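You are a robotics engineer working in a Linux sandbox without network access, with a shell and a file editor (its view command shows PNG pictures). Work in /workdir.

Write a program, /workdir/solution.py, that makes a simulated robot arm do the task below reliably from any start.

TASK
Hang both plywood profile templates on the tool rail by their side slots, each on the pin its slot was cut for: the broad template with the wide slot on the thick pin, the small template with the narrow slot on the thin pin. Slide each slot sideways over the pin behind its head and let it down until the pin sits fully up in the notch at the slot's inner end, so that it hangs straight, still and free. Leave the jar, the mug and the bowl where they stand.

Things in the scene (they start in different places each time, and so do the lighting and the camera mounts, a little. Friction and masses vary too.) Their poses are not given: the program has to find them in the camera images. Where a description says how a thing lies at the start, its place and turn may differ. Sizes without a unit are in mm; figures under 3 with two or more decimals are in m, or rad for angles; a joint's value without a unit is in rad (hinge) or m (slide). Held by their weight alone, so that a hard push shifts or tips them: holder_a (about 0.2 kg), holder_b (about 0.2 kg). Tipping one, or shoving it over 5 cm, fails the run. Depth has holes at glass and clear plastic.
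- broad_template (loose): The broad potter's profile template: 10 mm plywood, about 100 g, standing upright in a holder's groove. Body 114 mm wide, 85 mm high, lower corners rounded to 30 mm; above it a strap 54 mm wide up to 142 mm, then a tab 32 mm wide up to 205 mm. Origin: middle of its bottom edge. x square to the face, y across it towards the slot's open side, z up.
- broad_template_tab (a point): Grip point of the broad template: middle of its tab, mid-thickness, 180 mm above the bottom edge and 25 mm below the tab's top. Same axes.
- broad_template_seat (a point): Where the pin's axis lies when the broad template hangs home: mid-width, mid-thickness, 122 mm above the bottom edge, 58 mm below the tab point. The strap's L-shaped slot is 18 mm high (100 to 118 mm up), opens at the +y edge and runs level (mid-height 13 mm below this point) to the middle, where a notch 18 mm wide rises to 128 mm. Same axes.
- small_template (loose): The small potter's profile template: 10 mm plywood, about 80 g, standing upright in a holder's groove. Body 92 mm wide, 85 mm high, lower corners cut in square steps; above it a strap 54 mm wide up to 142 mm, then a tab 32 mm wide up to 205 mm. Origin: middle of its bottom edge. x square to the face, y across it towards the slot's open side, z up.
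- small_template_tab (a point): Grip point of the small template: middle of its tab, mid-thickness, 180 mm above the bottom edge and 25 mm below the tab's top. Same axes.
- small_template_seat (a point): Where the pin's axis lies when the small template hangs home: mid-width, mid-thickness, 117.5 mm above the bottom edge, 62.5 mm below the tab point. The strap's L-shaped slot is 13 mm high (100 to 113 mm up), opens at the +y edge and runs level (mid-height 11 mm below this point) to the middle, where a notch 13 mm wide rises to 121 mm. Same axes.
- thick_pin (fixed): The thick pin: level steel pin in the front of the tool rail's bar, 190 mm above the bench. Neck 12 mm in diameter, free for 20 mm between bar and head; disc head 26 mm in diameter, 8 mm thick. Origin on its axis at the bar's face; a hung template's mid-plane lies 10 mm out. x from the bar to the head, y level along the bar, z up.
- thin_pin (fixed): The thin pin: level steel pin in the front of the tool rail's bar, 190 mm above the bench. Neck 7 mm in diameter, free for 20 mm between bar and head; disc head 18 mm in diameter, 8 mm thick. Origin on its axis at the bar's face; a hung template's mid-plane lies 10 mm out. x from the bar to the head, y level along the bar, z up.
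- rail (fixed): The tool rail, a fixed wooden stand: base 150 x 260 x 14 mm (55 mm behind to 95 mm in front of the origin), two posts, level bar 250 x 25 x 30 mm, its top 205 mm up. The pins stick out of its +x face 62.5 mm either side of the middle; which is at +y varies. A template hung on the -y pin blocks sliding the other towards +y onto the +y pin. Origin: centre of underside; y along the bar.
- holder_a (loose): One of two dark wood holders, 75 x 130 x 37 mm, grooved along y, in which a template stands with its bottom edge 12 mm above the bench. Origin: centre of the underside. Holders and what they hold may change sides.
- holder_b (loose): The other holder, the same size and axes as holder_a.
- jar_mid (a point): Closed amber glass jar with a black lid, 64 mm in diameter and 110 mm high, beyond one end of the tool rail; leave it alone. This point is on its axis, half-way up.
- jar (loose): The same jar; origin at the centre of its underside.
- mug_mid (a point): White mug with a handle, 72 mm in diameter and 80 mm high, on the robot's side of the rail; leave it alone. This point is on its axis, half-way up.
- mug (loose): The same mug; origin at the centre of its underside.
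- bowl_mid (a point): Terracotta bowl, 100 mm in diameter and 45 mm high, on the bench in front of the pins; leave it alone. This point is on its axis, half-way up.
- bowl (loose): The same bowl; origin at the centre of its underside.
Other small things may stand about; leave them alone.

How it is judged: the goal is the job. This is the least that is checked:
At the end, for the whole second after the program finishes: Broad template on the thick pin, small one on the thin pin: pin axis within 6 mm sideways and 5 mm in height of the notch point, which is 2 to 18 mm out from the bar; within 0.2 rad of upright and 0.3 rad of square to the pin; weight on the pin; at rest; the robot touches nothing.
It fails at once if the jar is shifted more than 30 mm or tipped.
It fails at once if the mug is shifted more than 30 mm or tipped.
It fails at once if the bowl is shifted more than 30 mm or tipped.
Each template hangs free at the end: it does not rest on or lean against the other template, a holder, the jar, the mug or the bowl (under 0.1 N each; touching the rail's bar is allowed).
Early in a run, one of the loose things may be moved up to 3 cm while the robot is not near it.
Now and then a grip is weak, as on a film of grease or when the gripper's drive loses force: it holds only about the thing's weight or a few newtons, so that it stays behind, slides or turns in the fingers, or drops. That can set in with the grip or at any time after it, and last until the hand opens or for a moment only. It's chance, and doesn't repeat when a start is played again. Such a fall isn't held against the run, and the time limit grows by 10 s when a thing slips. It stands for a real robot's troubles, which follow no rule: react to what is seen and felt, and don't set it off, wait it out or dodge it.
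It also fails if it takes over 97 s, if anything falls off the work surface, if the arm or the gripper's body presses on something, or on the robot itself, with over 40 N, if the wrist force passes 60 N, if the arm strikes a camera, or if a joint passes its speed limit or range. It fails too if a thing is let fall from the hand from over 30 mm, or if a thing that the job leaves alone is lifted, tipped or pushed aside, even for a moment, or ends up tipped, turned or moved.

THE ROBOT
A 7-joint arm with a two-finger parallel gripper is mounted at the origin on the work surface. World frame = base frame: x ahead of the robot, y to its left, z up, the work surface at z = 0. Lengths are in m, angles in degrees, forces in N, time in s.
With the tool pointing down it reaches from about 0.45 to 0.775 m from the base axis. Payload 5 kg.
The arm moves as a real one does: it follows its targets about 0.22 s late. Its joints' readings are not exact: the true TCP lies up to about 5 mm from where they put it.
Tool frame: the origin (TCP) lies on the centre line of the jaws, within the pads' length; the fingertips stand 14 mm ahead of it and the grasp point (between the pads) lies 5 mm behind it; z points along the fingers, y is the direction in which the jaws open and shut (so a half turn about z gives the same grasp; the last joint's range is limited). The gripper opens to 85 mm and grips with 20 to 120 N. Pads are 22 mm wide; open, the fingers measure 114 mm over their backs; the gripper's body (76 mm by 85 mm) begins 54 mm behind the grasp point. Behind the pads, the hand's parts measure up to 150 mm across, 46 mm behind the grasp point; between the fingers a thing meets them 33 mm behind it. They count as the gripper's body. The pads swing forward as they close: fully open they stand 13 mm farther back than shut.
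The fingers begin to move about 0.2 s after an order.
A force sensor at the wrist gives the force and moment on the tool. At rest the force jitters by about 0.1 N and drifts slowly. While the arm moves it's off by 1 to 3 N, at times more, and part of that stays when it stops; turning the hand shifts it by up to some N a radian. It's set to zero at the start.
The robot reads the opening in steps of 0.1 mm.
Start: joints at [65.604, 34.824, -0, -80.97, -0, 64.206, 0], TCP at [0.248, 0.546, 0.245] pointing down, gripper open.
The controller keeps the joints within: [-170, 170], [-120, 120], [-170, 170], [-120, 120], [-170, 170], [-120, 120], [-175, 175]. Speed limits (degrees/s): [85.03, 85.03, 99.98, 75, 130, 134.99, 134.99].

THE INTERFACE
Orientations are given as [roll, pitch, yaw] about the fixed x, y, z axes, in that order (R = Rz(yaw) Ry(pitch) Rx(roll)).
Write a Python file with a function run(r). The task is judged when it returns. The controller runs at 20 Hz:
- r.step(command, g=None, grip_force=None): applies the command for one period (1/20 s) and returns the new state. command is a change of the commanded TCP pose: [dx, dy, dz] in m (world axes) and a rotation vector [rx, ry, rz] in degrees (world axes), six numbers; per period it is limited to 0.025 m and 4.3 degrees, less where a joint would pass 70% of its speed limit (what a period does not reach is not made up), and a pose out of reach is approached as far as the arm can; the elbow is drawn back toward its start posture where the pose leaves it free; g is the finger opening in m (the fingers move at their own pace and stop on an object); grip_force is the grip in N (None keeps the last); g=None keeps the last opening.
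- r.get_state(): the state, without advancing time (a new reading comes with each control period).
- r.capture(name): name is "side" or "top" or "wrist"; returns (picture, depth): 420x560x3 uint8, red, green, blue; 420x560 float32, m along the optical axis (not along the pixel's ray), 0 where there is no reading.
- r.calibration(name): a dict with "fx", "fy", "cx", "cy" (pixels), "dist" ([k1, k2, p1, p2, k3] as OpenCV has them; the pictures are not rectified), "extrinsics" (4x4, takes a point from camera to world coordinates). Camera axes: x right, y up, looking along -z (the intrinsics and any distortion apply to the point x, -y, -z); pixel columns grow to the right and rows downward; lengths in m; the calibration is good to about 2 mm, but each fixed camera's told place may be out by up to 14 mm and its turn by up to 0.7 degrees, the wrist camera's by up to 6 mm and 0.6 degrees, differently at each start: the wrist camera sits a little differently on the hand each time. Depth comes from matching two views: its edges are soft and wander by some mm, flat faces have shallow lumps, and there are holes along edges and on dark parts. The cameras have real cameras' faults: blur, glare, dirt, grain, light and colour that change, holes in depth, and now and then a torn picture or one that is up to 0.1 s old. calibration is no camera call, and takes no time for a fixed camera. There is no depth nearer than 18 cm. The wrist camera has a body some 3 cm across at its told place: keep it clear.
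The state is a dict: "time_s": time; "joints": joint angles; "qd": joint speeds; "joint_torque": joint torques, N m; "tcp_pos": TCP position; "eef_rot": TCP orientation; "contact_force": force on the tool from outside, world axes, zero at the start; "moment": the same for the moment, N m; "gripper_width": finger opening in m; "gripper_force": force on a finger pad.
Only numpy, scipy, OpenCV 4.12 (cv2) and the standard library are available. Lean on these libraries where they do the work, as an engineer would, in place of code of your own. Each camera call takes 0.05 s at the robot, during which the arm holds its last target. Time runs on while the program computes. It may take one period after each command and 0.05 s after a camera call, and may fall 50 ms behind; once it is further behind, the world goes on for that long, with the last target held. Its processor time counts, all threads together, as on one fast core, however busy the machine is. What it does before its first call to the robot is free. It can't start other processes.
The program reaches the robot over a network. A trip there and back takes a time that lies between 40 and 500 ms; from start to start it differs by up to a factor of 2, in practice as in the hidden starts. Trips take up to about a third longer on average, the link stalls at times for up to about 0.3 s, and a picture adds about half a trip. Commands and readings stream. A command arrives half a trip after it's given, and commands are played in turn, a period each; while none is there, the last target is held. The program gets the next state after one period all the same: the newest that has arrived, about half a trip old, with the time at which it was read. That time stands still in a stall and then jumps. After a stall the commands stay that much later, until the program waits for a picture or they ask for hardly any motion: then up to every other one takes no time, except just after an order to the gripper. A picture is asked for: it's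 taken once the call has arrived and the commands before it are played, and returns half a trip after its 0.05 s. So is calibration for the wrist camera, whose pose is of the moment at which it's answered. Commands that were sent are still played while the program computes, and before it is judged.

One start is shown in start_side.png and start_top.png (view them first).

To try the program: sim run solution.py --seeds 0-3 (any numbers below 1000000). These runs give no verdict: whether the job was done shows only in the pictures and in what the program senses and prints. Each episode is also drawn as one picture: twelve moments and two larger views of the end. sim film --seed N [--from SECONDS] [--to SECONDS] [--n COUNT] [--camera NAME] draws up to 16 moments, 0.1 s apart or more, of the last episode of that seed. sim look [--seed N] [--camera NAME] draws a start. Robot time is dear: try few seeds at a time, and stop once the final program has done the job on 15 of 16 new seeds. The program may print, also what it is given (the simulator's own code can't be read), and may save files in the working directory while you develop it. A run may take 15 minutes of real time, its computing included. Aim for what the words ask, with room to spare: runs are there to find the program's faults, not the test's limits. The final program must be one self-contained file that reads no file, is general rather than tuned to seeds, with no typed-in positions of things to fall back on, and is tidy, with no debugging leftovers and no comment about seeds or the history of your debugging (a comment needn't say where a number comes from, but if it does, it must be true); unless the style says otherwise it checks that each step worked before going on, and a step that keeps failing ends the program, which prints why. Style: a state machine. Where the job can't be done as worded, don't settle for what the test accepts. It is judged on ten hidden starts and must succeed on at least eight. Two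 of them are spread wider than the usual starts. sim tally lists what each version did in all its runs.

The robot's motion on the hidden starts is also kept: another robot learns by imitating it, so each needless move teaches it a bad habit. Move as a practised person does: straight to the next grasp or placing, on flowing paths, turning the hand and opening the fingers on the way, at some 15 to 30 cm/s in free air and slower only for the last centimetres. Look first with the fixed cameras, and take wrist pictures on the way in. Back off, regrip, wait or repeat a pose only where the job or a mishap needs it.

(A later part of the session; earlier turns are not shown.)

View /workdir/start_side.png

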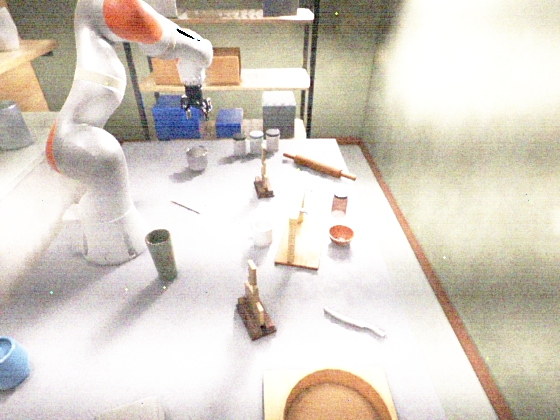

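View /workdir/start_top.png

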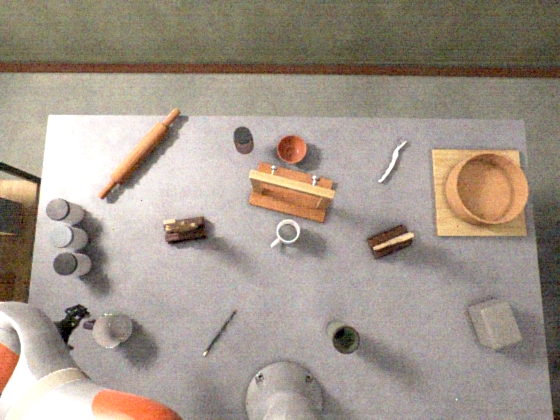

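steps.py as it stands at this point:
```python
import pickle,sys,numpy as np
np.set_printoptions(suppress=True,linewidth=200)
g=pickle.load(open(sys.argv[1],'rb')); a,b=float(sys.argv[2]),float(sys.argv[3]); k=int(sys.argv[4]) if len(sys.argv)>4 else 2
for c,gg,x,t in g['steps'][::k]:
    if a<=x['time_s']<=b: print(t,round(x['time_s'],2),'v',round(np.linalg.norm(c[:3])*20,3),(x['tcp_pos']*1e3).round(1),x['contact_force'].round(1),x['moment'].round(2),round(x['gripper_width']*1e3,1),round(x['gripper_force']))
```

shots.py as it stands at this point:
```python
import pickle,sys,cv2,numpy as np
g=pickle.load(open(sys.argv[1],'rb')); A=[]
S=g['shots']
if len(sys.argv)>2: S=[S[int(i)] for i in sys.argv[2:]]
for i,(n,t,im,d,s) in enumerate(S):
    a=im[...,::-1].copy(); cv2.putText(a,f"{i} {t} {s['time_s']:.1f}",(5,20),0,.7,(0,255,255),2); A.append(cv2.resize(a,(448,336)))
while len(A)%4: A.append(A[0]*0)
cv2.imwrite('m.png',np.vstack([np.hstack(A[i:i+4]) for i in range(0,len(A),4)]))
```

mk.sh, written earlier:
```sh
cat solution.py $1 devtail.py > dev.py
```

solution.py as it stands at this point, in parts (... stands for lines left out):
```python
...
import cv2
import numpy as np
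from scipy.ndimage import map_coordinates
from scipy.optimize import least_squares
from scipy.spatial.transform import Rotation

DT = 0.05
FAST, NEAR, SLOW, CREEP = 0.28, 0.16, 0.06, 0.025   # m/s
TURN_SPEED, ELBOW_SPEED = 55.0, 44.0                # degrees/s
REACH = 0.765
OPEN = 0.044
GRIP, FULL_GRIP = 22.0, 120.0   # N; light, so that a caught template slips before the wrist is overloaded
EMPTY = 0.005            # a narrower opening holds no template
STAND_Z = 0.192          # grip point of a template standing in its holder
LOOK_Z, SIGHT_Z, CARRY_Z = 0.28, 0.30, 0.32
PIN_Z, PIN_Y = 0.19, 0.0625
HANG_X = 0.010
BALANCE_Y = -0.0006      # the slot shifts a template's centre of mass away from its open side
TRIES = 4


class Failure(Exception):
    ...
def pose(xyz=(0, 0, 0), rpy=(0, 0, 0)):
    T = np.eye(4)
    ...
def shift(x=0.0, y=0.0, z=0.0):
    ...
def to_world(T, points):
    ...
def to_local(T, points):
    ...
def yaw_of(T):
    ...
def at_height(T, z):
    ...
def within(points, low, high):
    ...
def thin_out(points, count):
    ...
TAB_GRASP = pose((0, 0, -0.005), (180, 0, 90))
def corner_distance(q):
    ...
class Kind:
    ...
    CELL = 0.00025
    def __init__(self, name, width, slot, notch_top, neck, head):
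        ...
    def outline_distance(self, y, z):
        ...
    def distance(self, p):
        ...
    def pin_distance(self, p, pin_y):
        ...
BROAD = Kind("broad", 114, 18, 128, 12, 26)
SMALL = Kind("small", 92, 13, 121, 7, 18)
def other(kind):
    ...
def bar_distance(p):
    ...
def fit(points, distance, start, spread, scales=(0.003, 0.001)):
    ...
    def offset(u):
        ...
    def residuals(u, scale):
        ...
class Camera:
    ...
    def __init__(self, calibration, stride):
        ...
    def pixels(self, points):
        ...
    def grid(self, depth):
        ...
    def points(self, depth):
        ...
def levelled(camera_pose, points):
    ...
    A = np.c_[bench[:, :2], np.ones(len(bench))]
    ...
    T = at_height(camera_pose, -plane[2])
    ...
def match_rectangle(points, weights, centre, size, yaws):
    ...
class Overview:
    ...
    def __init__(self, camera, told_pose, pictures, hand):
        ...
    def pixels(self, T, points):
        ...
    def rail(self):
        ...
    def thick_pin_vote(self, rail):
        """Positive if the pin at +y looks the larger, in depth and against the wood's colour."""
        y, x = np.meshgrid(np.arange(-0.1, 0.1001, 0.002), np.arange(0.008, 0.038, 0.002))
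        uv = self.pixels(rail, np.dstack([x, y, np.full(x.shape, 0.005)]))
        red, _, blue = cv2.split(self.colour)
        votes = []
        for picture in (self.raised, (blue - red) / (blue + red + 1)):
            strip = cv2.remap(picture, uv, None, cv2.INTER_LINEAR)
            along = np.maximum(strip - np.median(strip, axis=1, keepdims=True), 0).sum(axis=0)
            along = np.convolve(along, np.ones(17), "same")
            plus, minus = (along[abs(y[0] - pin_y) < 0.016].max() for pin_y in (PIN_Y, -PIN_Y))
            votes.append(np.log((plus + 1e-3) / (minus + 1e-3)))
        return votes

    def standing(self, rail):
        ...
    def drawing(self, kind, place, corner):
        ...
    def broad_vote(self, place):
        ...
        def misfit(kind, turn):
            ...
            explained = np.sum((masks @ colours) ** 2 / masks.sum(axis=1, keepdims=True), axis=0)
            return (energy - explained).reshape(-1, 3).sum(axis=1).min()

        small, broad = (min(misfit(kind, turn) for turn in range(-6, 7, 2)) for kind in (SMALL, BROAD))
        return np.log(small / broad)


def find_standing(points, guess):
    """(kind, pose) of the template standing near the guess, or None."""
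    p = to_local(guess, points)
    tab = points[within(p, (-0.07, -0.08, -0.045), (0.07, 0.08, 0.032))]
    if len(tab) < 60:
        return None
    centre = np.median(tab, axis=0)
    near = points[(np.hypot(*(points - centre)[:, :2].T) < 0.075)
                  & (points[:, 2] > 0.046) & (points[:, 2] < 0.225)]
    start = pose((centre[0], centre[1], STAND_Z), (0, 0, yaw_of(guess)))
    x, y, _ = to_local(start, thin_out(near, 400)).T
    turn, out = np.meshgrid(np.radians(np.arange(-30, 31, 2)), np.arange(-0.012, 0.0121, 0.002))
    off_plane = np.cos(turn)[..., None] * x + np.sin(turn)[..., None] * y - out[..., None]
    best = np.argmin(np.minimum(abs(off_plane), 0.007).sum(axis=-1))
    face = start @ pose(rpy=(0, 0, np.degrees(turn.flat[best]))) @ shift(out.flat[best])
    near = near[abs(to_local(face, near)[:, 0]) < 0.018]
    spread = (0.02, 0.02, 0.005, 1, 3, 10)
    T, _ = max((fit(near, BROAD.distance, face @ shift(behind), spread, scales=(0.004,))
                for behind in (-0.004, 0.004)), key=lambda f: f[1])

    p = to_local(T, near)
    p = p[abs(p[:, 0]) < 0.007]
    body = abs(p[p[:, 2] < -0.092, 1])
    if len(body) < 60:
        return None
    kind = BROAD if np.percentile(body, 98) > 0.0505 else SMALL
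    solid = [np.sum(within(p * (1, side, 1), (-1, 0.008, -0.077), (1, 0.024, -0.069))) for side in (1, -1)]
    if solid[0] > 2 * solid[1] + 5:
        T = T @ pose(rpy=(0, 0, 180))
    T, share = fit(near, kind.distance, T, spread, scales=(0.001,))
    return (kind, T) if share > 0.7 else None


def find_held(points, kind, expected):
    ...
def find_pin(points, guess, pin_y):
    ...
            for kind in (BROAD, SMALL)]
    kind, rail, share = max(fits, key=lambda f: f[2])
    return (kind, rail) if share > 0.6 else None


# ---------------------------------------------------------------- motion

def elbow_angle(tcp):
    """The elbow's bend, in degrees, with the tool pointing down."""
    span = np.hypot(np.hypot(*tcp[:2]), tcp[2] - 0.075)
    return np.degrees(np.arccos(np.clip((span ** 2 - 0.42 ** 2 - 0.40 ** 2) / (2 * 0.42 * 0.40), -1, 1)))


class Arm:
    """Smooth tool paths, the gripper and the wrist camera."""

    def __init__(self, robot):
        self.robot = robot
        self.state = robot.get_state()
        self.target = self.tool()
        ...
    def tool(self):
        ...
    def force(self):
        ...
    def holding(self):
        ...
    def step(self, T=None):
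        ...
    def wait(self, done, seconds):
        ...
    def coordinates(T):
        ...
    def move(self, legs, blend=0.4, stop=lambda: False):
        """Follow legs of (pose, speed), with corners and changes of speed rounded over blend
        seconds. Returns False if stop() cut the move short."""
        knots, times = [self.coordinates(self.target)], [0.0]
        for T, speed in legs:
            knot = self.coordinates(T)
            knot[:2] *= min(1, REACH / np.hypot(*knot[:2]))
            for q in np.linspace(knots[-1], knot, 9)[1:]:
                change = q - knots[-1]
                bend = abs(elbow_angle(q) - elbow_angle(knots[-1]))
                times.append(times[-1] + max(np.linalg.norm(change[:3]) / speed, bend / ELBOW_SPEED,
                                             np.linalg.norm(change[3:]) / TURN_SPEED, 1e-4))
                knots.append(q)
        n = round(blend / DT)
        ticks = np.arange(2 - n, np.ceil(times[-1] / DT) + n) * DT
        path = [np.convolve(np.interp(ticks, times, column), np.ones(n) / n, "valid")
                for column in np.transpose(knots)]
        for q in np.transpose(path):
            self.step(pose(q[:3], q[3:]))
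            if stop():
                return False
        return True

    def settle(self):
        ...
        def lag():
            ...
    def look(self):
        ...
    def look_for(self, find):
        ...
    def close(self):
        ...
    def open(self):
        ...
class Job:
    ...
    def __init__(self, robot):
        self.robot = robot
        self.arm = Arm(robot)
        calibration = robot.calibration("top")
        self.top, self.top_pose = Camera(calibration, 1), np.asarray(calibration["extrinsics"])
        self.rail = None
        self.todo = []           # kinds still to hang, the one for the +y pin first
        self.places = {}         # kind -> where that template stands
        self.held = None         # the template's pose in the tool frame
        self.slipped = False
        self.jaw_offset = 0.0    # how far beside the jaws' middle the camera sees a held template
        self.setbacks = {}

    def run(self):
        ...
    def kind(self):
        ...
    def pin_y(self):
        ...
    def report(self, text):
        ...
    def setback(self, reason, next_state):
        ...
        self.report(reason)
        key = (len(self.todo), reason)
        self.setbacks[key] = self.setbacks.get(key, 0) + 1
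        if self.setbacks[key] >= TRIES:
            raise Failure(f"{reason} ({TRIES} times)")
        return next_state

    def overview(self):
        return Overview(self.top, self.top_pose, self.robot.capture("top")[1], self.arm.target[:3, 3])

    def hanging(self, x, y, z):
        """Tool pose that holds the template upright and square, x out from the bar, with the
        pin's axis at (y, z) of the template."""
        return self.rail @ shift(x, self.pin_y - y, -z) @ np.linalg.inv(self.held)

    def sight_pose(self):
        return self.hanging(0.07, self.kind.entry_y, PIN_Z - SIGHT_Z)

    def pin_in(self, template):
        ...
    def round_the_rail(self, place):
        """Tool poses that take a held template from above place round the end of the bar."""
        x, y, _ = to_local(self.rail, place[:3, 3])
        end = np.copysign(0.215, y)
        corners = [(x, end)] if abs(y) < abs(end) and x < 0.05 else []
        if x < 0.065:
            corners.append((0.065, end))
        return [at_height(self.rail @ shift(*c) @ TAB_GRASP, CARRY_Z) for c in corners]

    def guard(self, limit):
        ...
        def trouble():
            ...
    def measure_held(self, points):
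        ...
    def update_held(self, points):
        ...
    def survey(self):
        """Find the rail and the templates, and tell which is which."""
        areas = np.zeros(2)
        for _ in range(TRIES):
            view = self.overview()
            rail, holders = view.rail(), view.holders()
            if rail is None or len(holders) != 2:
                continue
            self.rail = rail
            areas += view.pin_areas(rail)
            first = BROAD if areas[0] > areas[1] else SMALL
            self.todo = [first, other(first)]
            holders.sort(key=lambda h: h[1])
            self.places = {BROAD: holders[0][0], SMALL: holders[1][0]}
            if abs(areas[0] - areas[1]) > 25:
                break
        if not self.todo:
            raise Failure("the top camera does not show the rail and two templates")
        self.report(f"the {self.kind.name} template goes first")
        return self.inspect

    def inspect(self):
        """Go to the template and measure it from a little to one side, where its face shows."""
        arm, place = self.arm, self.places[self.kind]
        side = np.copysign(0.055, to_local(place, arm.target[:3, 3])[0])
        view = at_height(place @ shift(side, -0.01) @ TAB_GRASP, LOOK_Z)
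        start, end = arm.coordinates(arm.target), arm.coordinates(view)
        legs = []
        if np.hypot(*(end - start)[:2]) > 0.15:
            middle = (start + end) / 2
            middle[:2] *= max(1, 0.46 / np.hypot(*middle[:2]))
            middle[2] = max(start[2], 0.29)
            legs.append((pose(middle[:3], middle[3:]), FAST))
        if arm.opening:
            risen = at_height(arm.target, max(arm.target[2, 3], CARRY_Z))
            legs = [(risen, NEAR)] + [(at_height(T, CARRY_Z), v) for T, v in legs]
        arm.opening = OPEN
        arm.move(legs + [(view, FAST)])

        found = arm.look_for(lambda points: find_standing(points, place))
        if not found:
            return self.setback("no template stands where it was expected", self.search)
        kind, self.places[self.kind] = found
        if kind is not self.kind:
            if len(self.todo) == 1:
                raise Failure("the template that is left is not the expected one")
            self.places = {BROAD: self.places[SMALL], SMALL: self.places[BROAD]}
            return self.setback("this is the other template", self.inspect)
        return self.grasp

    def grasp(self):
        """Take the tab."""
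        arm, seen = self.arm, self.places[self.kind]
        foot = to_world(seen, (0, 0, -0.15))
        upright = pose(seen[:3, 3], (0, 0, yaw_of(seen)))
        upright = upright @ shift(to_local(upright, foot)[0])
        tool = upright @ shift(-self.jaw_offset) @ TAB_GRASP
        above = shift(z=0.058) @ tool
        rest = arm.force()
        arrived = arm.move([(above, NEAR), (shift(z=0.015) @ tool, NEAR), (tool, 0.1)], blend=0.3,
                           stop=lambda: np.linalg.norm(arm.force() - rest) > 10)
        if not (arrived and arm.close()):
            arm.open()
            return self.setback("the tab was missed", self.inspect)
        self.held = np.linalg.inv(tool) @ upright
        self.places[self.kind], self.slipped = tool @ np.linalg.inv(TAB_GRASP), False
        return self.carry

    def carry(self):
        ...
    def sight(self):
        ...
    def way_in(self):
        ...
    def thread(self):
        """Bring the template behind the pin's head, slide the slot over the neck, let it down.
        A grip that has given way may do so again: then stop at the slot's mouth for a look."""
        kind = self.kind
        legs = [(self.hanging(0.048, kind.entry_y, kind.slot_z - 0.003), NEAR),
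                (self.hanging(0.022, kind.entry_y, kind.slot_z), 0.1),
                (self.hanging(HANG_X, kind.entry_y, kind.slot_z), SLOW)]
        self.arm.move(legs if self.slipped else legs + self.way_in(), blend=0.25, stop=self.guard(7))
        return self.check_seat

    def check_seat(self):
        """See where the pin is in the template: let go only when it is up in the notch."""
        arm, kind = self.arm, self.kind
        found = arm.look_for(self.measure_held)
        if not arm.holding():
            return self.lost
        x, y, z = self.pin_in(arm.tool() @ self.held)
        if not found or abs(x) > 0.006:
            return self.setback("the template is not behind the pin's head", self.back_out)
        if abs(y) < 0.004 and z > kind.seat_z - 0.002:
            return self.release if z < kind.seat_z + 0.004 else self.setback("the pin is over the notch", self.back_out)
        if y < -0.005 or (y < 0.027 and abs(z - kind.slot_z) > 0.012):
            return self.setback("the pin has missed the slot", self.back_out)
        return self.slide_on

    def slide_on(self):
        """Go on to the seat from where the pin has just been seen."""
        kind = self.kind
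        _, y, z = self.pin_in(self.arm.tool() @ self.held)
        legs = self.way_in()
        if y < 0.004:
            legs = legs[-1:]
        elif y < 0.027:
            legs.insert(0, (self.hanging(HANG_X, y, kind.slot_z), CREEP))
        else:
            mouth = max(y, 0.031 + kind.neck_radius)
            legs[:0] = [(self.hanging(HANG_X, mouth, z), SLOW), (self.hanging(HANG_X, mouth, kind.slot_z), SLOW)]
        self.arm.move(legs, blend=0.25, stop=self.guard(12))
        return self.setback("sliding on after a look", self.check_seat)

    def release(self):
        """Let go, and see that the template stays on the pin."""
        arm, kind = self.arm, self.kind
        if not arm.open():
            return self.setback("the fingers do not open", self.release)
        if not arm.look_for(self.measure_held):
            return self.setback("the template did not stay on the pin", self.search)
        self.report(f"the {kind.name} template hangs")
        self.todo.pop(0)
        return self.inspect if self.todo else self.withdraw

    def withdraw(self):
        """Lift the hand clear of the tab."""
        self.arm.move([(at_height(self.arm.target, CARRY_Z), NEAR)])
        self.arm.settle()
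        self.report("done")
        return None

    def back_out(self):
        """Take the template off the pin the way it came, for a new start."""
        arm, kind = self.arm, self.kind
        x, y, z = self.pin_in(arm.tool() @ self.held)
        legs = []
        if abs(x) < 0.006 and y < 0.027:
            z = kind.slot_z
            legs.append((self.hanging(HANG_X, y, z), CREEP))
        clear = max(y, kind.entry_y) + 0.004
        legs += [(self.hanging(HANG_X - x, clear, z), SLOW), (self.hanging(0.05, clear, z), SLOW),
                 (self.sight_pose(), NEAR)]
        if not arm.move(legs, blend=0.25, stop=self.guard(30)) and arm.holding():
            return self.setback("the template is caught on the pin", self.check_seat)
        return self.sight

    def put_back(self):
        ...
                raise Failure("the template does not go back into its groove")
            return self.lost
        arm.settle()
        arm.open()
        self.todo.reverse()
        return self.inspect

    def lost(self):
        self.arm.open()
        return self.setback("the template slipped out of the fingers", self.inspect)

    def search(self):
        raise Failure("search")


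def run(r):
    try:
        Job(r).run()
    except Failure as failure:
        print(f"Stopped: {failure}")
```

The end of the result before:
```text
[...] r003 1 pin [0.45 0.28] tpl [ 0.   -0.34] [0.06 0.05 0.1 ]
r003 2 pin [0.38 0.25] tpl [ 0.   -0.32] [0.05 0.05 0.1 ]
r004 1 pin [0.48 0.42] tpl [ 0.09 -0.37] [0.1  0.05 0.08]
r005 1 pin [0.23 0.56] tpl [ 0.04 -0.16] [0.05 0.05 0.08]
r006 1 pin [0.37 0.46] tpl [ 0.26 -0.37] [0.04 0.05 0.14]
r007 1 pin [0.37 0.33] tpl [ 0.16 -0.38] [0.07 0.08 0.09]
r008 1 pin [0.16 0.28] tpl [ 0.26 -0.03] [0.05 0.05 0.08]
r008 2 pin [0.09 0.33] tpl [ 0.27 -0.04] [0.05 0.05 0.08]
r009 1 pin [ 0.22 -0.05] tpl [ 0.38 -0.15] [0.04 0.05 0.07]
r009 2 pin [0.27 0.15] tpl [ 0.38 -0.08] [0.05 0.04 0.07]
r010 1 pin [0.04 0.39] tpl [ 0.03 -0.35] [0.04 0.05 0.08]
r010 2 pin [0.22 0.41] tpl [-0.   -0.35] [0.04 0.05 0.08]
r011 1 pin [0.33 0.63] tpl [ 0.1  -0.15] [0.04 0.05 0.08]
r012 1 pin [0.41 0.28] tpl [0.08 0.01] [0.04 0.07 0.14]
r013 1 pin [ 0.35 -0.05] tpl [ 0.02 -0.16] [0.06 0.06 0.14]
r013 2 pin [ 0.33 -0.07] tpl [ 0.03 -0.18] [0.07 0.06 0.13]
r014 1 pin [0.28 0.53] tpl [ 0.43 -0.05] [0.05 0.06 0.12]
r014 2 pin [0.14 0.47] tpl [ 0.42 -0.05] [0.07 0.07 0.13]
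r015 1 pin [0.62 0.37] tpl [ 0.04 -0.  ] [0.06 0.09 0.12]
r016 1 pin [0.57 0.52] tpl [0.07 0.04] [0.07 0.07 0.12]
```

```bash
cd /workdir; python3 - <<'E'
s=open('solution.py').read()
def rep(a,b):
    global s
    assert s.count(a)==1,a
    s=s.replace(a,b)
rep("        votes = []\n","        vote = 0.0\n")
rep("votes.append(np.log((plus + 1e-3) / (minus + 1e-3)))\n        return votes","vote += np.log((plus + 1e-3) / (minus + 1e-3))\n        return vote")
rep("REACH = 0.765\n","SPAN = 0.785             # farthest from the shoulder that the wrist is taken in passing\n")
rep("0.28, 0.30, 0.32","0.28, 0.315, 0.335")
a=s.index("def elbow_angle"); b=s.index("class Arm:")
s=s[:a]+'''def span(tool):
    """Distance from the arm's shoulder to its wrist."""
    return np.linalg.norm(to_world(tool, (0, 0, -0.285)) - (0, 0, 0.36))


def elbow_angle(tool):
    cosine = (span(tool) ** 2 - 0.42 ** 2 - 0.40 ** 2) / (2 * 0.42 * 0.40)
    return np.degrees(np.arccos(np.clip(cosine, -1, 1)))


def within_reach(tool):
    """The same place, with the fingers leaning outward as far as is needed to reach it."""
    x, y, _ = tool[:3, 3]
    axis, T = np.array([y, -x, 0]) / np.hypot(x, y), tool.copy()
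    for lean in range(0, 36):
        T[:3, :3] = Rotation.from_rotvec(axis * lean, degrees=True).as_matrix() @ tool[:3, :3]
        if span(T) < SPAN:
            return T
    raise Failure("a place on the way is out of reach")


'''+s[b:]
rep('''            knot = self.coordinates(T)
            knot[:2] *= min(1, REACH / np.hypot(*knot[:2]))
            for q in np.linspace(knots[-1], knot, 9)[1:]:
                change = q - knots[-1]
                bend = abs(elbow_angle(q) - elbow_angle(knots[-1]))
''','''            leg = np.linspace(knots[-1], self.coordinates(T), 7)
            bends = abs(np.diff([elbow_angle(pose(q[:3], q[3:])) for q in leg]))
            change = leg[1] - leg[0]
            for q, bend in zip(leg[1:], bends):
''')
rep("return self.hanging(0.07, self.kind.entry_y, PIN_Z - SIGHT_Z)","return within_reach(self.hanging(0.07, self.kind.entry_y, PIN_Z - SIGHT_Z))")
rep("[at_height(self.rail @ shift(*c) @ TAB_GRASP, CARRY_Z) for c in corners]","[within_reach(at_height(self.rail @ shift(*c) @ TAB_GRASP, CARRY_Z)) for c in corners]")
rep('''    def overview(self):
        return Overview(self.top, self.top_pose, self.robot.capture("top")[1], self.arm.target[:3, 3])

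''','')
rep('''        calibration = robot.calibration("top")
        self.top, self.top_pose = Camera(calibration, 1), np.asarray(calibration["extrinsics"])
''','')
a=s.index("        areas = np.zeros(2)"); b=s.index("    def inspect(self)")
s=s[:a]+'''        calibration = self.robot.calibration("top")
        camera, hand = Camera(calibration, 1), self.arm.target[:3, 3]
        pictures, layout = [self.robot.capture("top")], None
        for _ in range(TRIES):
            pictures.append(self.robot.capture("top"))
            view = Overview(camera, np.asarray(calibration["extrinsics"]), pictures[-3:], hand)
            rail = view.rail()
            places = [] if rail is None else view.standing(rail)
            if len(places) >= 2:
                thick = view.thick_pin_vote(rail)
                layout = view, rail, places[:2], thick
                if abs(thick) > 0.25:
                    break
        if not layout:
            raise Failure("the top camera does not show the rail and two templates")

        view, self.rail, places, thick = layout
        self.todo = [BROAD, SMALL] if thick > 0 else [SMALL, BROAD]
        near, far = sorted(places, key=lambda T: np.linalg.norm(T[:3, 3] - hand))
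        # In doubt, go to the nearer template: it lies on the way to the other.
        if (view.broad_vote(near) - view.broad_vote(far)) * np.sign(thick) > -0.03:
            self.places = dict(zip(self.todo, (near, far)))
        else:
            self.places = dict(zip(self.todo, (far, near)))
        self.report(f"the {self.kind.name} template goes first")
        return self.inspect

'''+s[b:]
rep('''    def inspect(self):
''','''    def inspect(self, change_side=False):
''')
rep('''to_local(place, arm.target[:3, 3])[0])
        view = at_height(place @ shift(side, -0.01) @ TAB_GRASP, LOOK_Z)''','''to_local(place, arm.target[:3, 3])[0]) * (-1 if change_side else 1)
        view = within_reach(at_height(place @ shift(side, -0.01) @ TAB_GRASP, LOOK_Z))''')
rep('''        if arm.opening:
            risen''','''        if arm.opening and not change_side:
            risen''')
rep('''            return self.setback("no template stands where it was expected", self.search)
''','''            return self.setback(f"the {self.kind.name} template is not upright in its holder",
                                self.inspect_again)
''')
rep('''    def grasp(self):''','''    def inspect_again(self):
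        return self.inspect(change_side=True)

    def grasp(self):''')
rep('''    solid = [np.sum(within(p * (1, side, 1), (-1, 0.008, -0.077), (1, 0.024, -0.069))) for side in (1, -1)]
    if solid[0] > 2 * solid[1] + 5:
        T = T @ pose(rpy=(0, 0, 180))
''','''    (plus, under_plus), (minus, under_minus) = (
        [np.sum(within(p, (-1, y - 0.006, z - 0.004), (1, y + 0.006, z + 0.004))) for z in (-0.073, -0.087)]
        for y in (0.017, -0.017))
    if plus > 0.7 * under_plus + 3 and minus < 0.5 * under_minus - 2:    # the slot opens the other way
        T = T @ pose(rpy=(0, 0, 180))
''')
a=s.index("        x, y, z = self.pin_in(arm.tool() @ self.held)\n        if not found"); b=s.index("    def slide_on")
s=s[:a]+'''        template = arm.tool() @ self.held
        x, y, z = self.pin_in(template)
        if not found or abs(x) > 0.006:
            return self.setback("the template is not behind the pin's head", self.back_out)
        if y < -0.005 or (y < 0.027 and not kind.slot_z - 0.008 < z < kind.seat_z + 0.004):
            return self.setback("the pin has missed the slot", self.back_out)
        if abs(y) < 0.004 and z > kind.seat_z - 0.0015 and template[2, 2] > np.cos(np.radians(3)):
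            return self.release
        return self.setback("the template is not home yet", self.slide_on)

'''+s[b:]
rep('return self.setback("sliding on after a look", self.check_seat)','return self.check_seat')
rep('''            return self.setback("the template did not stay on the pin", self.search)
''','''            raise Failure(f"the {kind.name} template did not stay on its pin")
        _, y, z = self.pin_in(arm.tool() @ self.held)
        if np.hypot(y, z - kind.seat_z) > 0.007:
            arm.close()
            return self.setback("the template hangs off its seat", self.check_seat)
''')
rep('''
    def search(self):
        raise Failure("search")
''','')
rep('''    def lost(self):
''','''    def lost(self):
        """The fingers are empty: see whether the template has stayed in its holder."""
''')
rep("[(at_height(self.arm.target, CARRY_Z), NEAR)]","[(within_reach(at_height(self.arm.target, CARRY_Z)), NEAR)]") if 0 else None
open('solution.py','w').write(s)
E
cat > t10.py <<'E'
from solution import *
import solution as S,pickle,glob
src=open('solution.py').read().replace("    if plus > 0.7 * under","    print('slot',plus,under_plus,minus,under_minus,'w',round(np.percentile(body,98)*1e3,1),end=' ')\n    if plus > 0.7 * under").replace("    return (kind, T) if share > 0.7","    print(round(share,2),end=' ')\n    return (kind, T) if share > 0.7")
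G={};exec(src,G)
for f in sorted(glob.glob('d/r*.pkl')):
    g=pickle.load(open(f,'rb')); cam=Camera(g['cal']['wrist'],2); tr=g['trace']
    for i,t in enumerate(tr[:-1]):
        if t[0]=='inspect':
            n,tag,im,d,s=g['shots'][t[7]]; P=to_world(pose(s['tcp_pos'],s['eef_rot'])@tr[-1][6],cam.points(d))
            o=G['find_standing'](P,t[5][t[4]]); print(f,o and (o[0].name,round(yaw_of(o[1]))))
E
python3 t10.py
```

```text
slot 0 0 0 0 w 46.0 0.98 d/r000.pkl ('small', -3)
slot 7 15 13 10 w 57.1 0.97 d/r000.pkl ('broad', 11)
slot 0 22 17 12 w 55.4 0.99 d/r001.pkl ('broad', -16)
slot 6 3 7 4 w 46.3 0.97 d/r001.pkl ('small', -21)
slot 0 17 16 18 w 45.8 0.98 d/r002.pkl ('small', -40)
slot 3 7 3 2 w 56.6 0.97 d/r002.pkl ('broad', 17)
slot 0 20 19 14 w 56.0 0.99 d/r003.pkl ('broad', 29)
slot 8 12 9 9 w 45.4 0.97 d/r003.pkl ('small', 33)
slot 0 18 14 13 w 55.3 0.98 d/r004.pkl ('broad', 4)
slot 8 6 5 3 w 45.7 0.97 d/r004.pkl ('small', 14)
slot 0 16 18 16 w 55.5 0.99 d/r005.pkl ('broad', -1)
slot 0 0 0 0 w 46.0 0.98 d/r005.pkl ('small', -7)
slot 0 17 16 18 w 45.7 0.99 d/r006.pkl ('small', -40)
slot 7 9 5 6 w 56.1 0.95 d/r006.pkl ('broad', 17)
slot 0 26 13 15 w 56.0 0.98 d/r007.pkl ('broad', 22)
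slot 5 18 9 8 w 46.1 0.97 d/r007.pkl ('small', 11)
slot 2 18 15 18 w 43.6 0.98 d/r008.pkl ('small', -30)
slot 6 17 9 7 w 56.4 0.95 d/r008.pkl ('broad', -7)
slot 0 21 22 14 w 44.7 1.0 d/r009.pkl ('small', -10)
slot 5 8 3 10 w 56.4 0.96 d/r009.pkl ('broad', -5)
slot 0 0 0 0 w 44.9 0.98 d/r010.pkl ('small', 4)
slot 6 10 11 8 w 56.1 0.96 d/r010.pkl ('broad', -4)
slot 0 15 14 11 w 55.8 0.99 d/r011.pkl ('broad', -2)
slot 8 4 2 3 w 47.0 0.96 d/r011.pkl ('small', 27)
slot 0 0 0 0 w 45.6 0.98 d/r012.pkl ('small', 17)
slot 0 10 0 0 w 56.5 0.99 d/r012.pkl ('broad', -49)
slot 0 9 0 0 w 46.0 0.99 d/r013.pkl ('small', -35)
slot 0 19 11 14 w 55.3 0.99 d/r013.pkl ('broad', 26)
slot 3 12 11 10 w 56.9 0.97 d/r014.pkl ('broad', 31)
slot 4 11 12 9 w 46.7 0.97 d/r014.pkl ('small', -26)
slot 8 15 10 10 w 56.0 0.97 d/r014.pkl ('broad', 31)
slot 1 19 15 10 w 45.3 0.99 d/r015.pkl ('small', 13)
slot 8 16 15 19 w 56.5 0.97 d/r015.pkl ('broad', 18)
slot 0 19 15 10 w 45.2 0.99 d/r016.pkl ('small', 10)
slot 5 10 9 12 w 56.3 0.97 d/r016.pkl ('broad', 19)
slot 8 13 13 12 w 45.3 0.97 d/r016.pkl ('small', 10)
```

```bash
cd /workdir; python3 - <<'E'
s=open('solution.py').read()
a="    if plus > 0.7 * under_plus + 3 and minus < 0.5 * under_minus - 2:    # the slot opens the other way\n"
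assert a in s
s=s.replace(a,"    if min(under_plus, under_minus) > 9 and plus > 0.75 * under_plus and minus < 0.3 * under_minus:\n        # Solid at +y and open at -y: the slot faces the other way.\n")
open('solution.py','w').write(s)
E
cat > hA.py <<'E'

def _hook(job,R):
    f=Overview.thick_pin_vote; Overview.thick_pin_vote=lambda s,r:-f(s,r)
E
cat > hB.py <<'E'

def _hook(job,R):
    # first lift: template stays behind; third lift: slides ~25 mm
    st=R.step; S=dict(n=0,k=0,last='')
    def step(c,g=None,f=None):
        if R.tag=='carry':
            if S['last']!='carry': S['n']+=1; S['k']=0
            S['k']+=1
            if S['n']==1 and S['k']<16: g=0.016
            if S['n']==3 and S['k']<9: g=0.014
        S['last']=R.tag
        return st(c,g,f)
    R.step=step
E
cat > hD.py <<'E'

def _hook(job,R):
    # hidden errors: first template threads 8 mm too low, second 8 mm too high
    th=job.thread; seen=set()
    def thread():
        n=len(job.todo)
        if n not in seen:
            seen.add(n); job.held=job.held@shift(z=0.008 if n==2 else -0.008)
        return th()
    job.thread=thread
E
F='drawn\|printed'; sh mk.sh; sim run dev.py --seeds 18 | grep -v $F; for h in A B D; do sh mk.sh h$h.py; echo == $h; sim run dev.py --seeds 2 | grep -v $F; done
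```

```text
seed 18: ran (39.81 s, 0.43 s of it while the program computed)
  peaks (forces smoothed over 0.04 s; joint_speed as a share of its limit): {'wrist_N': 7.62, 'joint_speed': 0.52}
      0.0 s  the broad template goes first
      3.6 s  this is the other template
        sight held [ 0.2 -0.2 -0.8] [0. 0. 0.] F [ 0.1 -0.5 -0.9] slip False pin [-56.9  39.8 -66.8]
        check_seat held [-0.2 -0.3 -0.7] [0. 0. 0.] F [-0.2 -0.2  0.6] slip False pin [ 0.4 -0.5  0.2]
     17.0 s  the broad template hangs
     22.7 s  the template slipped out of the fingers
        sight held [-0.1  0.7 -0.2] [-0.  0. -0.] F [ 0.2 -0.1 -0.7] slip False pin [-58.4  40.9 -62.6]
        check_seat held [-0.5  0.5 -0.2] [ 0.  0. -0.] F [-1.7 -0.1  6.9] slip False pin [ 0.3 -0.4  0. ]
     33.6 s  the small template hangs
     35.1 s  done
        survey@0.0 inspect@0.0 inspect@3.6 grasp@7.5 carry@9.3 sight@12.1 thread@13.1 check_seat@15.5 release@16.2 inspect@17.0 grasp@19.5 carry@21.3 lost@22.2 inspect@22.7 grasp@24.3 carry@26.1 sight@28.9 thread@29.8 check_seat@32.2 release@32.9 withdraw@33.6
        LOWGRIP (21.5417, 3.9178694039583206, 'carry') (22.1917, 0.0, 'carry') 14
        AUDIT small [11.5  0.2 -0.2] [ 0.59 -0.07 -2.58] 0.97
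        AUDIT broad [10.4  1.3 -0.1] [-0.01  0.14 -0.4 ] 0.97
        /workdir/d/r017.pkl
1 run
== A
seed 2: ran (48.27 s, 0.2 s of it while the program computed)
  peaks (forces smoothed over 0.04 s; joint_speed as a share of its limit): {'wrist_N': 9.99, 'joint_speed': 0.43}
      0.0 s  the small template goes first
     10.3 s  this is the other pin
        sight held [-0.6 -0.3  0. ] [-0.  0.  0.] F [-0.1 -0.2 -1.3] slip False pin [-64.4  36.  -62.4]
        sight held [-0.7  0.5  0. ] [-0.  0.  0.] F [-0.1 -0.1 -1. ] slip False pin [-59.7  45.5 -66.9]
        check_seat held [-0.7  0.5 -0. ] [0. 0. 0.] F [-2.1 -0.4  9.5] slip False pin [-0.  -0.7 -0. ]
     29.8 s  the broad template hangs
        sight held [-0.9 -0.4 -0.2] [0. 0. 0.] F [ 0.  -0.3 -0.9] slip False pin [-59.4  42.  -62.5]
        check_seat held [-1.  -0.5 -0.2] [0. 0. 0.] F [-1.6  0.3  6.1] slip False pin [ 0.1 -0.5  0.1]
     41.9 s  the small template hangs
     43.4 s  done
        survey@0.0 inspect@0.0 grasp@5.5 carry@7.2 sight@9.5 put_back@10.3 inspect@15.0 grasp@20.1 carry@21.9 sight@24.9 thread@25.9 check_seat@28.4 release@29.1 inspect@29.8 grasp@33.5 carry@35.3 sight@37.1 thread@38.2 check_seat@40.5 release@41.1 withdraw@41.9
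        AUDIT small [11.2  0.7 -0.2] [ 0.13  0.16 -1.93] 0.97
        AUDIT broad [11.2  1.3 -0.2] [ 0.16 -0.06 -0.75] 0.96
        /workdir/d/r018.pkl
1 run
== B
seed 2: ran (35.19 s, 0.37 s of it while the program computed)
  peaks (forces smoothed over 0.04 s; joint_speed as a share of its limit): {'wrist_N': 12.09, 'joint_speed': 0.52}
      0.0 s  the broad template goes first
      6.5 s  the template slipped out of the fingers
        sight held [-0.8 -0.1 -0.2] [-0.  0.  0.] F [ 0.3  0.  -1.2] slip False pin [-64.   38.1 -67.2]
        check_seat held [-0.5 -0.2 -0.2] [-0.  0.  0.] F [-3.  -0.4 11.5] slip False pin [-0.4 -0.5 -0.1]
     18.0 s  the broad template hangs
     24.8 s  the template slipped out of the fingers
     26.8 s  the small template is not upright in its holder
     28.9 s  the small template is not upright in its holder
     31.1 s  the small template is not upright in its holder
     33.2 s  the small template is not upright in its holder
    Stopped: the small template is not upright in its holder (4 times)
        survey@0.0 inspect@0.0 grasp@2.9 carry@4.8 lost@6.0 inspect@6.5 grasp@8.1 carry@9.9 sight@12.9 thread@13.9 check_seat@16.4 release@17.2 inspect@18.0 grasp@21.5 carry@23.4 lost@24.2 inspect@24.8 inspect_again@26.8 inspect_again@28.9 inspect_again@31.1
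        LOWGRIP (5.55, 0.0, 'carry') (24.1667, 0.23792797699570656, 'carry') 18
        /workdir/d/r019.pkl
1 run
== D
seed 2: ran (35.62 s, 0.1 s of it while the program computed)
  peaks (forces smoothed over 0.04 s; joint_speed as a share of its limit): {'wrist_N': 10.58, 'joint_speed': 0.47}
      0.0 s  the broad template goes first
        sight held [-0.6 -0.  -0.2] [-0.  0.  0.] F [ 0.1 -0.1 -1.1] slip False pin [-64.4  38.  -67.2]
     11.4 s  the template is not home yet
        check_seat held [ 0.7 -5.2 -0.5] [-22.5   0.    0. ] F [-1.5 -8.1  3.9] slip True pin [-1.4 33.3  3.8]
        check_seat held [-0.9 -5.2 -0.4] [-22.5   0.    0. ] F [ 0.2 -0.1 -1.1] slip True pin [ 1.7 -0.5  0.2]
     15.1 s  the broad template hangs
        sight held [-0.6 -0.4 -0.3] [ 0.  0. -0.] F [-0.1 -0.2 -0.8] slip False pin [-59.4  41.8 -62.3]
     26.1 s  the template is not home yet
        check_seat held [-0.8  0.7 -0.7] [-13.2   0.   -0. ] F [ 0.2 -0.1 -0.8] slip True pin [  0.2  15.4 -10.4]
        check_seat held [-0.5  0.7 -0.8] [-13.2   0.   -0. ] F [-2.3 -0.5  9.3] slip True pin [-0.4 -0.6 -0. ]
     29.2 s  the small template hangs
     30.6 s  done
        survey@0.0 inspect@0.0 grasp@2.9 carry@4.7 sight@7.7 thread@8.6 check_seat@10.3 slide_on@11.4 check_seat@13.7 release@14.4 inspect@15.1 grasp@18.5 carry@20.4 sight@22.3 thread@23.3 check_seat@25.2 slide_on@26.1 check_seat@27.8 release@28.4 withdraw@29.2
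        AUDIT small [11.7  0.1 -0. ] [ 0.58 -0.11  0.11] 0.97
        AUDIT broad [ 9.   1.6 -0.2] [-0.2  -0.02 -0.08] 0.95
        /workdir/d/r020.pkl
1 run
```

```bash
cd /workdir; python3 steps.py d/r019.pkl 23.3 24.9 1; python3 shots.py d/r019.pkl 7 8 9 10 11 12 -2 -1; python3 steps.py d/r017.pkl 21.2 22.8 1
```

View /workdir/m.png

```text
grasp 23.32 v 0.0 [ 519.  -342.6  187. ] [-1.   0.3  0.6] [0.01 0.08 0.  ] 13.2 0
grasp 23.37 v 0.0 [ 518.9 -342.6  187. ] [-0.5  0.   3.8] [-0.02  0.08 -0.  ] 9.7 25
carry 23.41 v 0.015 [ 519.  -342.7  187. ] [-0.5  0.2  3.9] [ 0.05  0.17 -0.  ] 9.7 25
carry 23.46 v 0.03 [ 519.  -342.7  187. ] [-0.8  0.1  4.6] [ 0.07  0.2  -0.  ] 9.7 25
carry 23.51 v 0.045 [ 519.  -342.7  187. ] [-0.9  0.2  4.9] [0.08 0.22 0.  ] 9.7 25
carry 23.57 v 0.06 [ 519.  -342.7  187. ] [-0.8 -0.1  5.2] [0.08 0.23 0.  ] 9.7 26
carry 23.61 v 0.075 [ 519.  -342.7  187. ] [-0.8  0.2  5.1] [0.09 0.23 0.  ] 9.7 26
carry 23.66 v 0.11 [ 519.  -342.7  187. ] [-0.8  0.1  2.2] [ 0.07  0.16 -0.  ] 9.7 25
carry 23.72 v 0.145 [ 518.9 -342.6  187.2] [-0.2 -0.2 -1. ] [-0.02 -0.03 -0.  ] 9.7 25
carry 23.77 v 0.18 [ 518.9 -342.6  187.9] [-0.2  0.   0. ] [-0.   -0.01 -0.  ] 11.1 0
carry 23.82 v 0.2 [ 518.9 -342.6  189.2] [-0.  -0.3 -0. ] [-0.01 -0.01 -0.  ] 13.9 0
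carry 23.87 v 0.22 [ 518.9 -342.6  191. ] [ 0.4 -0.2 -0.4] [-0.  0.  0.] 14.0 0
carry 23.92 v 0.24 [ 518.9 -342.6  193.7] [-0.3 -0.4 -0.7] [-0.01 -0.01  0.  ] 14.0 0
carry 23.97 v 0.26 [ 518.9 -342.6  197.3] [-0.5 -0.5 -1.5] [-0. -0. -0.] 14.0 0
carry 24.02 v 0.28 [ 518.9 -342.6  202.2] [ 0.1 -0.5 -1.2] [-0.01 -0.01 -0.01] 14.0 0
carry 24.06 v 0.261 [ 519.  -342.6  207.4] [ 0.1 -0.3 -1. ] [-0.01 -0.01 -0.01] 14.0 0
carry 24.11 v 0.232 [ 519.  -342.7  214.7] [ 0.6  0.3 -1. ] [-0. -0. -0.] 14.0 0
carry 24.17 v 0.211 [ 519.1 -342.7  224.8] [ 0.2  0.4 -1.4] [-0.01  0.06 -0.01] 12.6 0
carry 24.22 v 0.199 [ 519.2 -342.8  234.6] [ 0.3  0.  -1.4] [-0.02 -0.03 -0.  ] 6.7 71
carry 24.24 v 0.2 [ 519.2 -342.8  240. ] [-0.1 -0.3 -1.9] [-0.02 -0.01  0.  ] 4.2 122
lost 24.32 v 0.0 [ 519.6 -342.7  259.4] [-0.1 -0.1 -0.9] [-0.02 -0.    0.  ] 3.9 119
lost 24.38 v 0.0 [ 520.  -342.4  271.6] [-0.6 -1.1 -0.9] [-0.05  0.03 -0.  ] 3.9 119
lost 24.43 v 0.0 [ 521.  -341.5  283.2] [-0.4 -0.4  0.7] [-0.04  0.01 -0.  ] 3.9 119
lost 24.47 v 0.0 [ 522.1 -340.3  291.8] [-0.2 -1.1  1.1] [-0.05  0.02  0.  ] 3.9 118
lost 24.52 v 0.0 [ 523.8 -338.3  300.6] [-1.1 -1.3 -0. ] [-0.07  0.05 -0.  ] 3.9 119
lost 24.57 v 0.0 [ 526.2 -335.5  308.5] [ 0.3 -0.8  0.5] [-0.01 -0.01 -0.01] 3.9 119
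lost 24.62 v 0.0 [ 528.7 -332.7  314.8] [0.9 0.5 0.1] [ 0.04 -0.04 -0.  ] 3.9 119
lost 24.67 v 0.0 [ 530.6 -330.4  319.2] [ 0.5 -0.2  0. ] [ 0.04 -0.04 -0.01] 3.9 119
lost 24.72 v 0.0 [ 531.8 -328.9  322.1] [ 0.2 -0.  -0.5] [ 0.03 -0.03 -0.01] 7.6 38
lost 24.77 v 0.0 [ 532.6 -327.9  324.1] [0.1 0.5 0.3] [ 0.01 -0.02 -0.  ] 14.6 0
lost 24.82 v 0.0 [ 533.1 -327.2  325.3] [-0.1  0.3  0.3] [ 0.   -0.02 -0.  ] 22.1 0
inspect 24.87 v 0.018 [ 533.4 -326.8  326.1] [ 0.1 -0.2  0.5] [ 0.   -0.01 -0.01] 29.6 0
grasp 21.23 v 0.0 [601.4 355.6 186.6] [ 0.1 -0.3 -0.2] [0.   0.   0.01] 12.0 0
grasp 21.29 v 0.0 [601.4 355.7 186.6] [-0.  -0.5  2. ] [-0.04  0.04  0.02] 9.7 24
carry 21.34 v 0.015 [601.5 355.7 186.6] [-0.2 -0.6  3.2] [-0.06  0.07  0.01] 9.7 25
carry 21.38 v 0.03 [601.5 355.7 186.5] [-0.2 -0.8  3.4] [-0.07  0.08  0.02] 9.7 25
carry 21.43 v 0.045 [601.5 355.7 186.5] [ 0.5 -0.5  1.4] [ 0.03 -0.08  0.02] 9.7 24
carry 21.48 v 0.06 [601.5 355.7 186.5] [ 0.3 -0.5  2.1] [-0.01 -0.04  0.02] 9.7 25
carry 21.54 v 0.075 [601.5 355.7 186.4] [ 0.2 -0.4  0.2] [ 0.02 -0.09  0.01] 9.9 4
carry 21.58 v 0.11 [601.4 355.6 186.5] [ 0.2 -0.4 -0.5] [ 0.01 -0.04  0.01] 9.9 3
carry 21.62 v 0.145 [601.4 355.6 186.7] [ 0.2 -0.6 -0.6] [ 0.01 -0.06  0.01] 9.9 2
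carry 21.69 v 0.18 [601.4 355.6 187.7] [ 0.3 -0.2 -0.5] [ 0.01 -0.07  0.  ] 9.9 2
carry 21.74 v 0.2 [601.4 355.6 189. ] [ 0.4 -0.5 -0.7] [-0.   -0.06  0.01] 9.9 2
carry 21.79 v 0.22 [601.4 355.6 191. ] [ 0.5 -0.6 -0.9] [ 0.01 -0.06  0.02] 9.9 2
carry 21.84 v 0.24 [601.4 355.6 193.8] [ 0.3 -0.2 -1.2] [ 0.02 -0.06  0.01] 9.9 2
carry 21.89 v 0.26 [601.4 355.6 197.6] [ 0.7 -0.4 -1.6] [ 0.02 -0.08  0.01] 9.9 2
carry 21.93 v 0.28 [601.4 355.6 201.8] [ 0.1  0.2 -1.7] [ 0.01 -0.07  0.01] 9.9 2
carry 21.98 v 0.262 [601.4 355.6 206.9] [ 0.2 -0.1 -1.8] [ 0.01 -0.05  0.01] 9.9 2
carry 22.02 v 0.233 [601.5 355.7 214.2] [-0.  -0.6 -1.3] [ 0.01 -0.02  0.02] 9.9 1
carry 22.08 v 0.211 [601.5 355.7 224.4] [-0.3  0.  -1.8] [ 0.   -0.02  0.01] 9.9 2
carry 22.14 v 0.199 [601.6 355.8 236. ] [ 0.1 -1.5 -0.9] [ 0.01 -0.01  0.01] 8.1 0
carry 22.19 v 0.2 [601.8 355.8 247.2] [-0.  -1.1 -1. ] [-0.    0.01  0.01] 0.8 0
lost 22.24 v 0.0 [602.  355.9 259.1] [-0.2 -0.4 -0.5] [0.01 0.   0.01] 0.0 0
lost 22.28 v 0.0 [602.6 355.8 269.3] [ 0.1  0.1 -0.6] [0.01 0.03 0.01] 0.0 0
lost 22.33 v 0.0 [603.9 355.5 281.1] [-0.5  0.2  0.2] [0.02 0.04 0.02] 0.0 0
lost 22.39 v 0.0 [606.7 354.8 294. ] [-1.1  1.7  1.2] [0.02 0.05 0.01] 0.0 0
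lost 22.43 v 0.0 [609.7 354.  302.2] [-0.2  1.3  2. ] [0.01 0.02 0.01] 0.0 0
lost 22.48 v 0.0 [613.  353.  309.2] [ 1.1 -0.5  2.8] [-0.02 -0.03  0.01] 0.0 0
lost 22.54 v 0.0 [617.1 351.6 317. ] [ 0.7 -0.2  2.1] [-0.04 -0.02  0.01] 0.0 0
lost 22.58 v 0.0 [618.8 351.  320.2] [ 1.2 -0.7  1.4] [-0.03 -0.01  0.02] 1.5 0
lost 22.64 v 0.0 [620.4 350.4 323.1] [ 0.6 -0.3  0.8] [-0.04 -0.01  0.01] 9.6 0
lost 22.68 v 0.0 [621.1 350.2 324.4] [ 0.4 -0.3  0.6] [-0.04  0.01  0.01] 15.9 0
lost 22.73 v 0.0 [621.7 350.  325.5] [ 0.1 -0.5 -0. ] [-0.02  0.    0.01] 23.4 0
inspect 22.79 v 0.018 [622.1 349.8 326.2] [ 0.2 -0.3  0.1] [-0.03  0.02  0.01] 32.1 0
```

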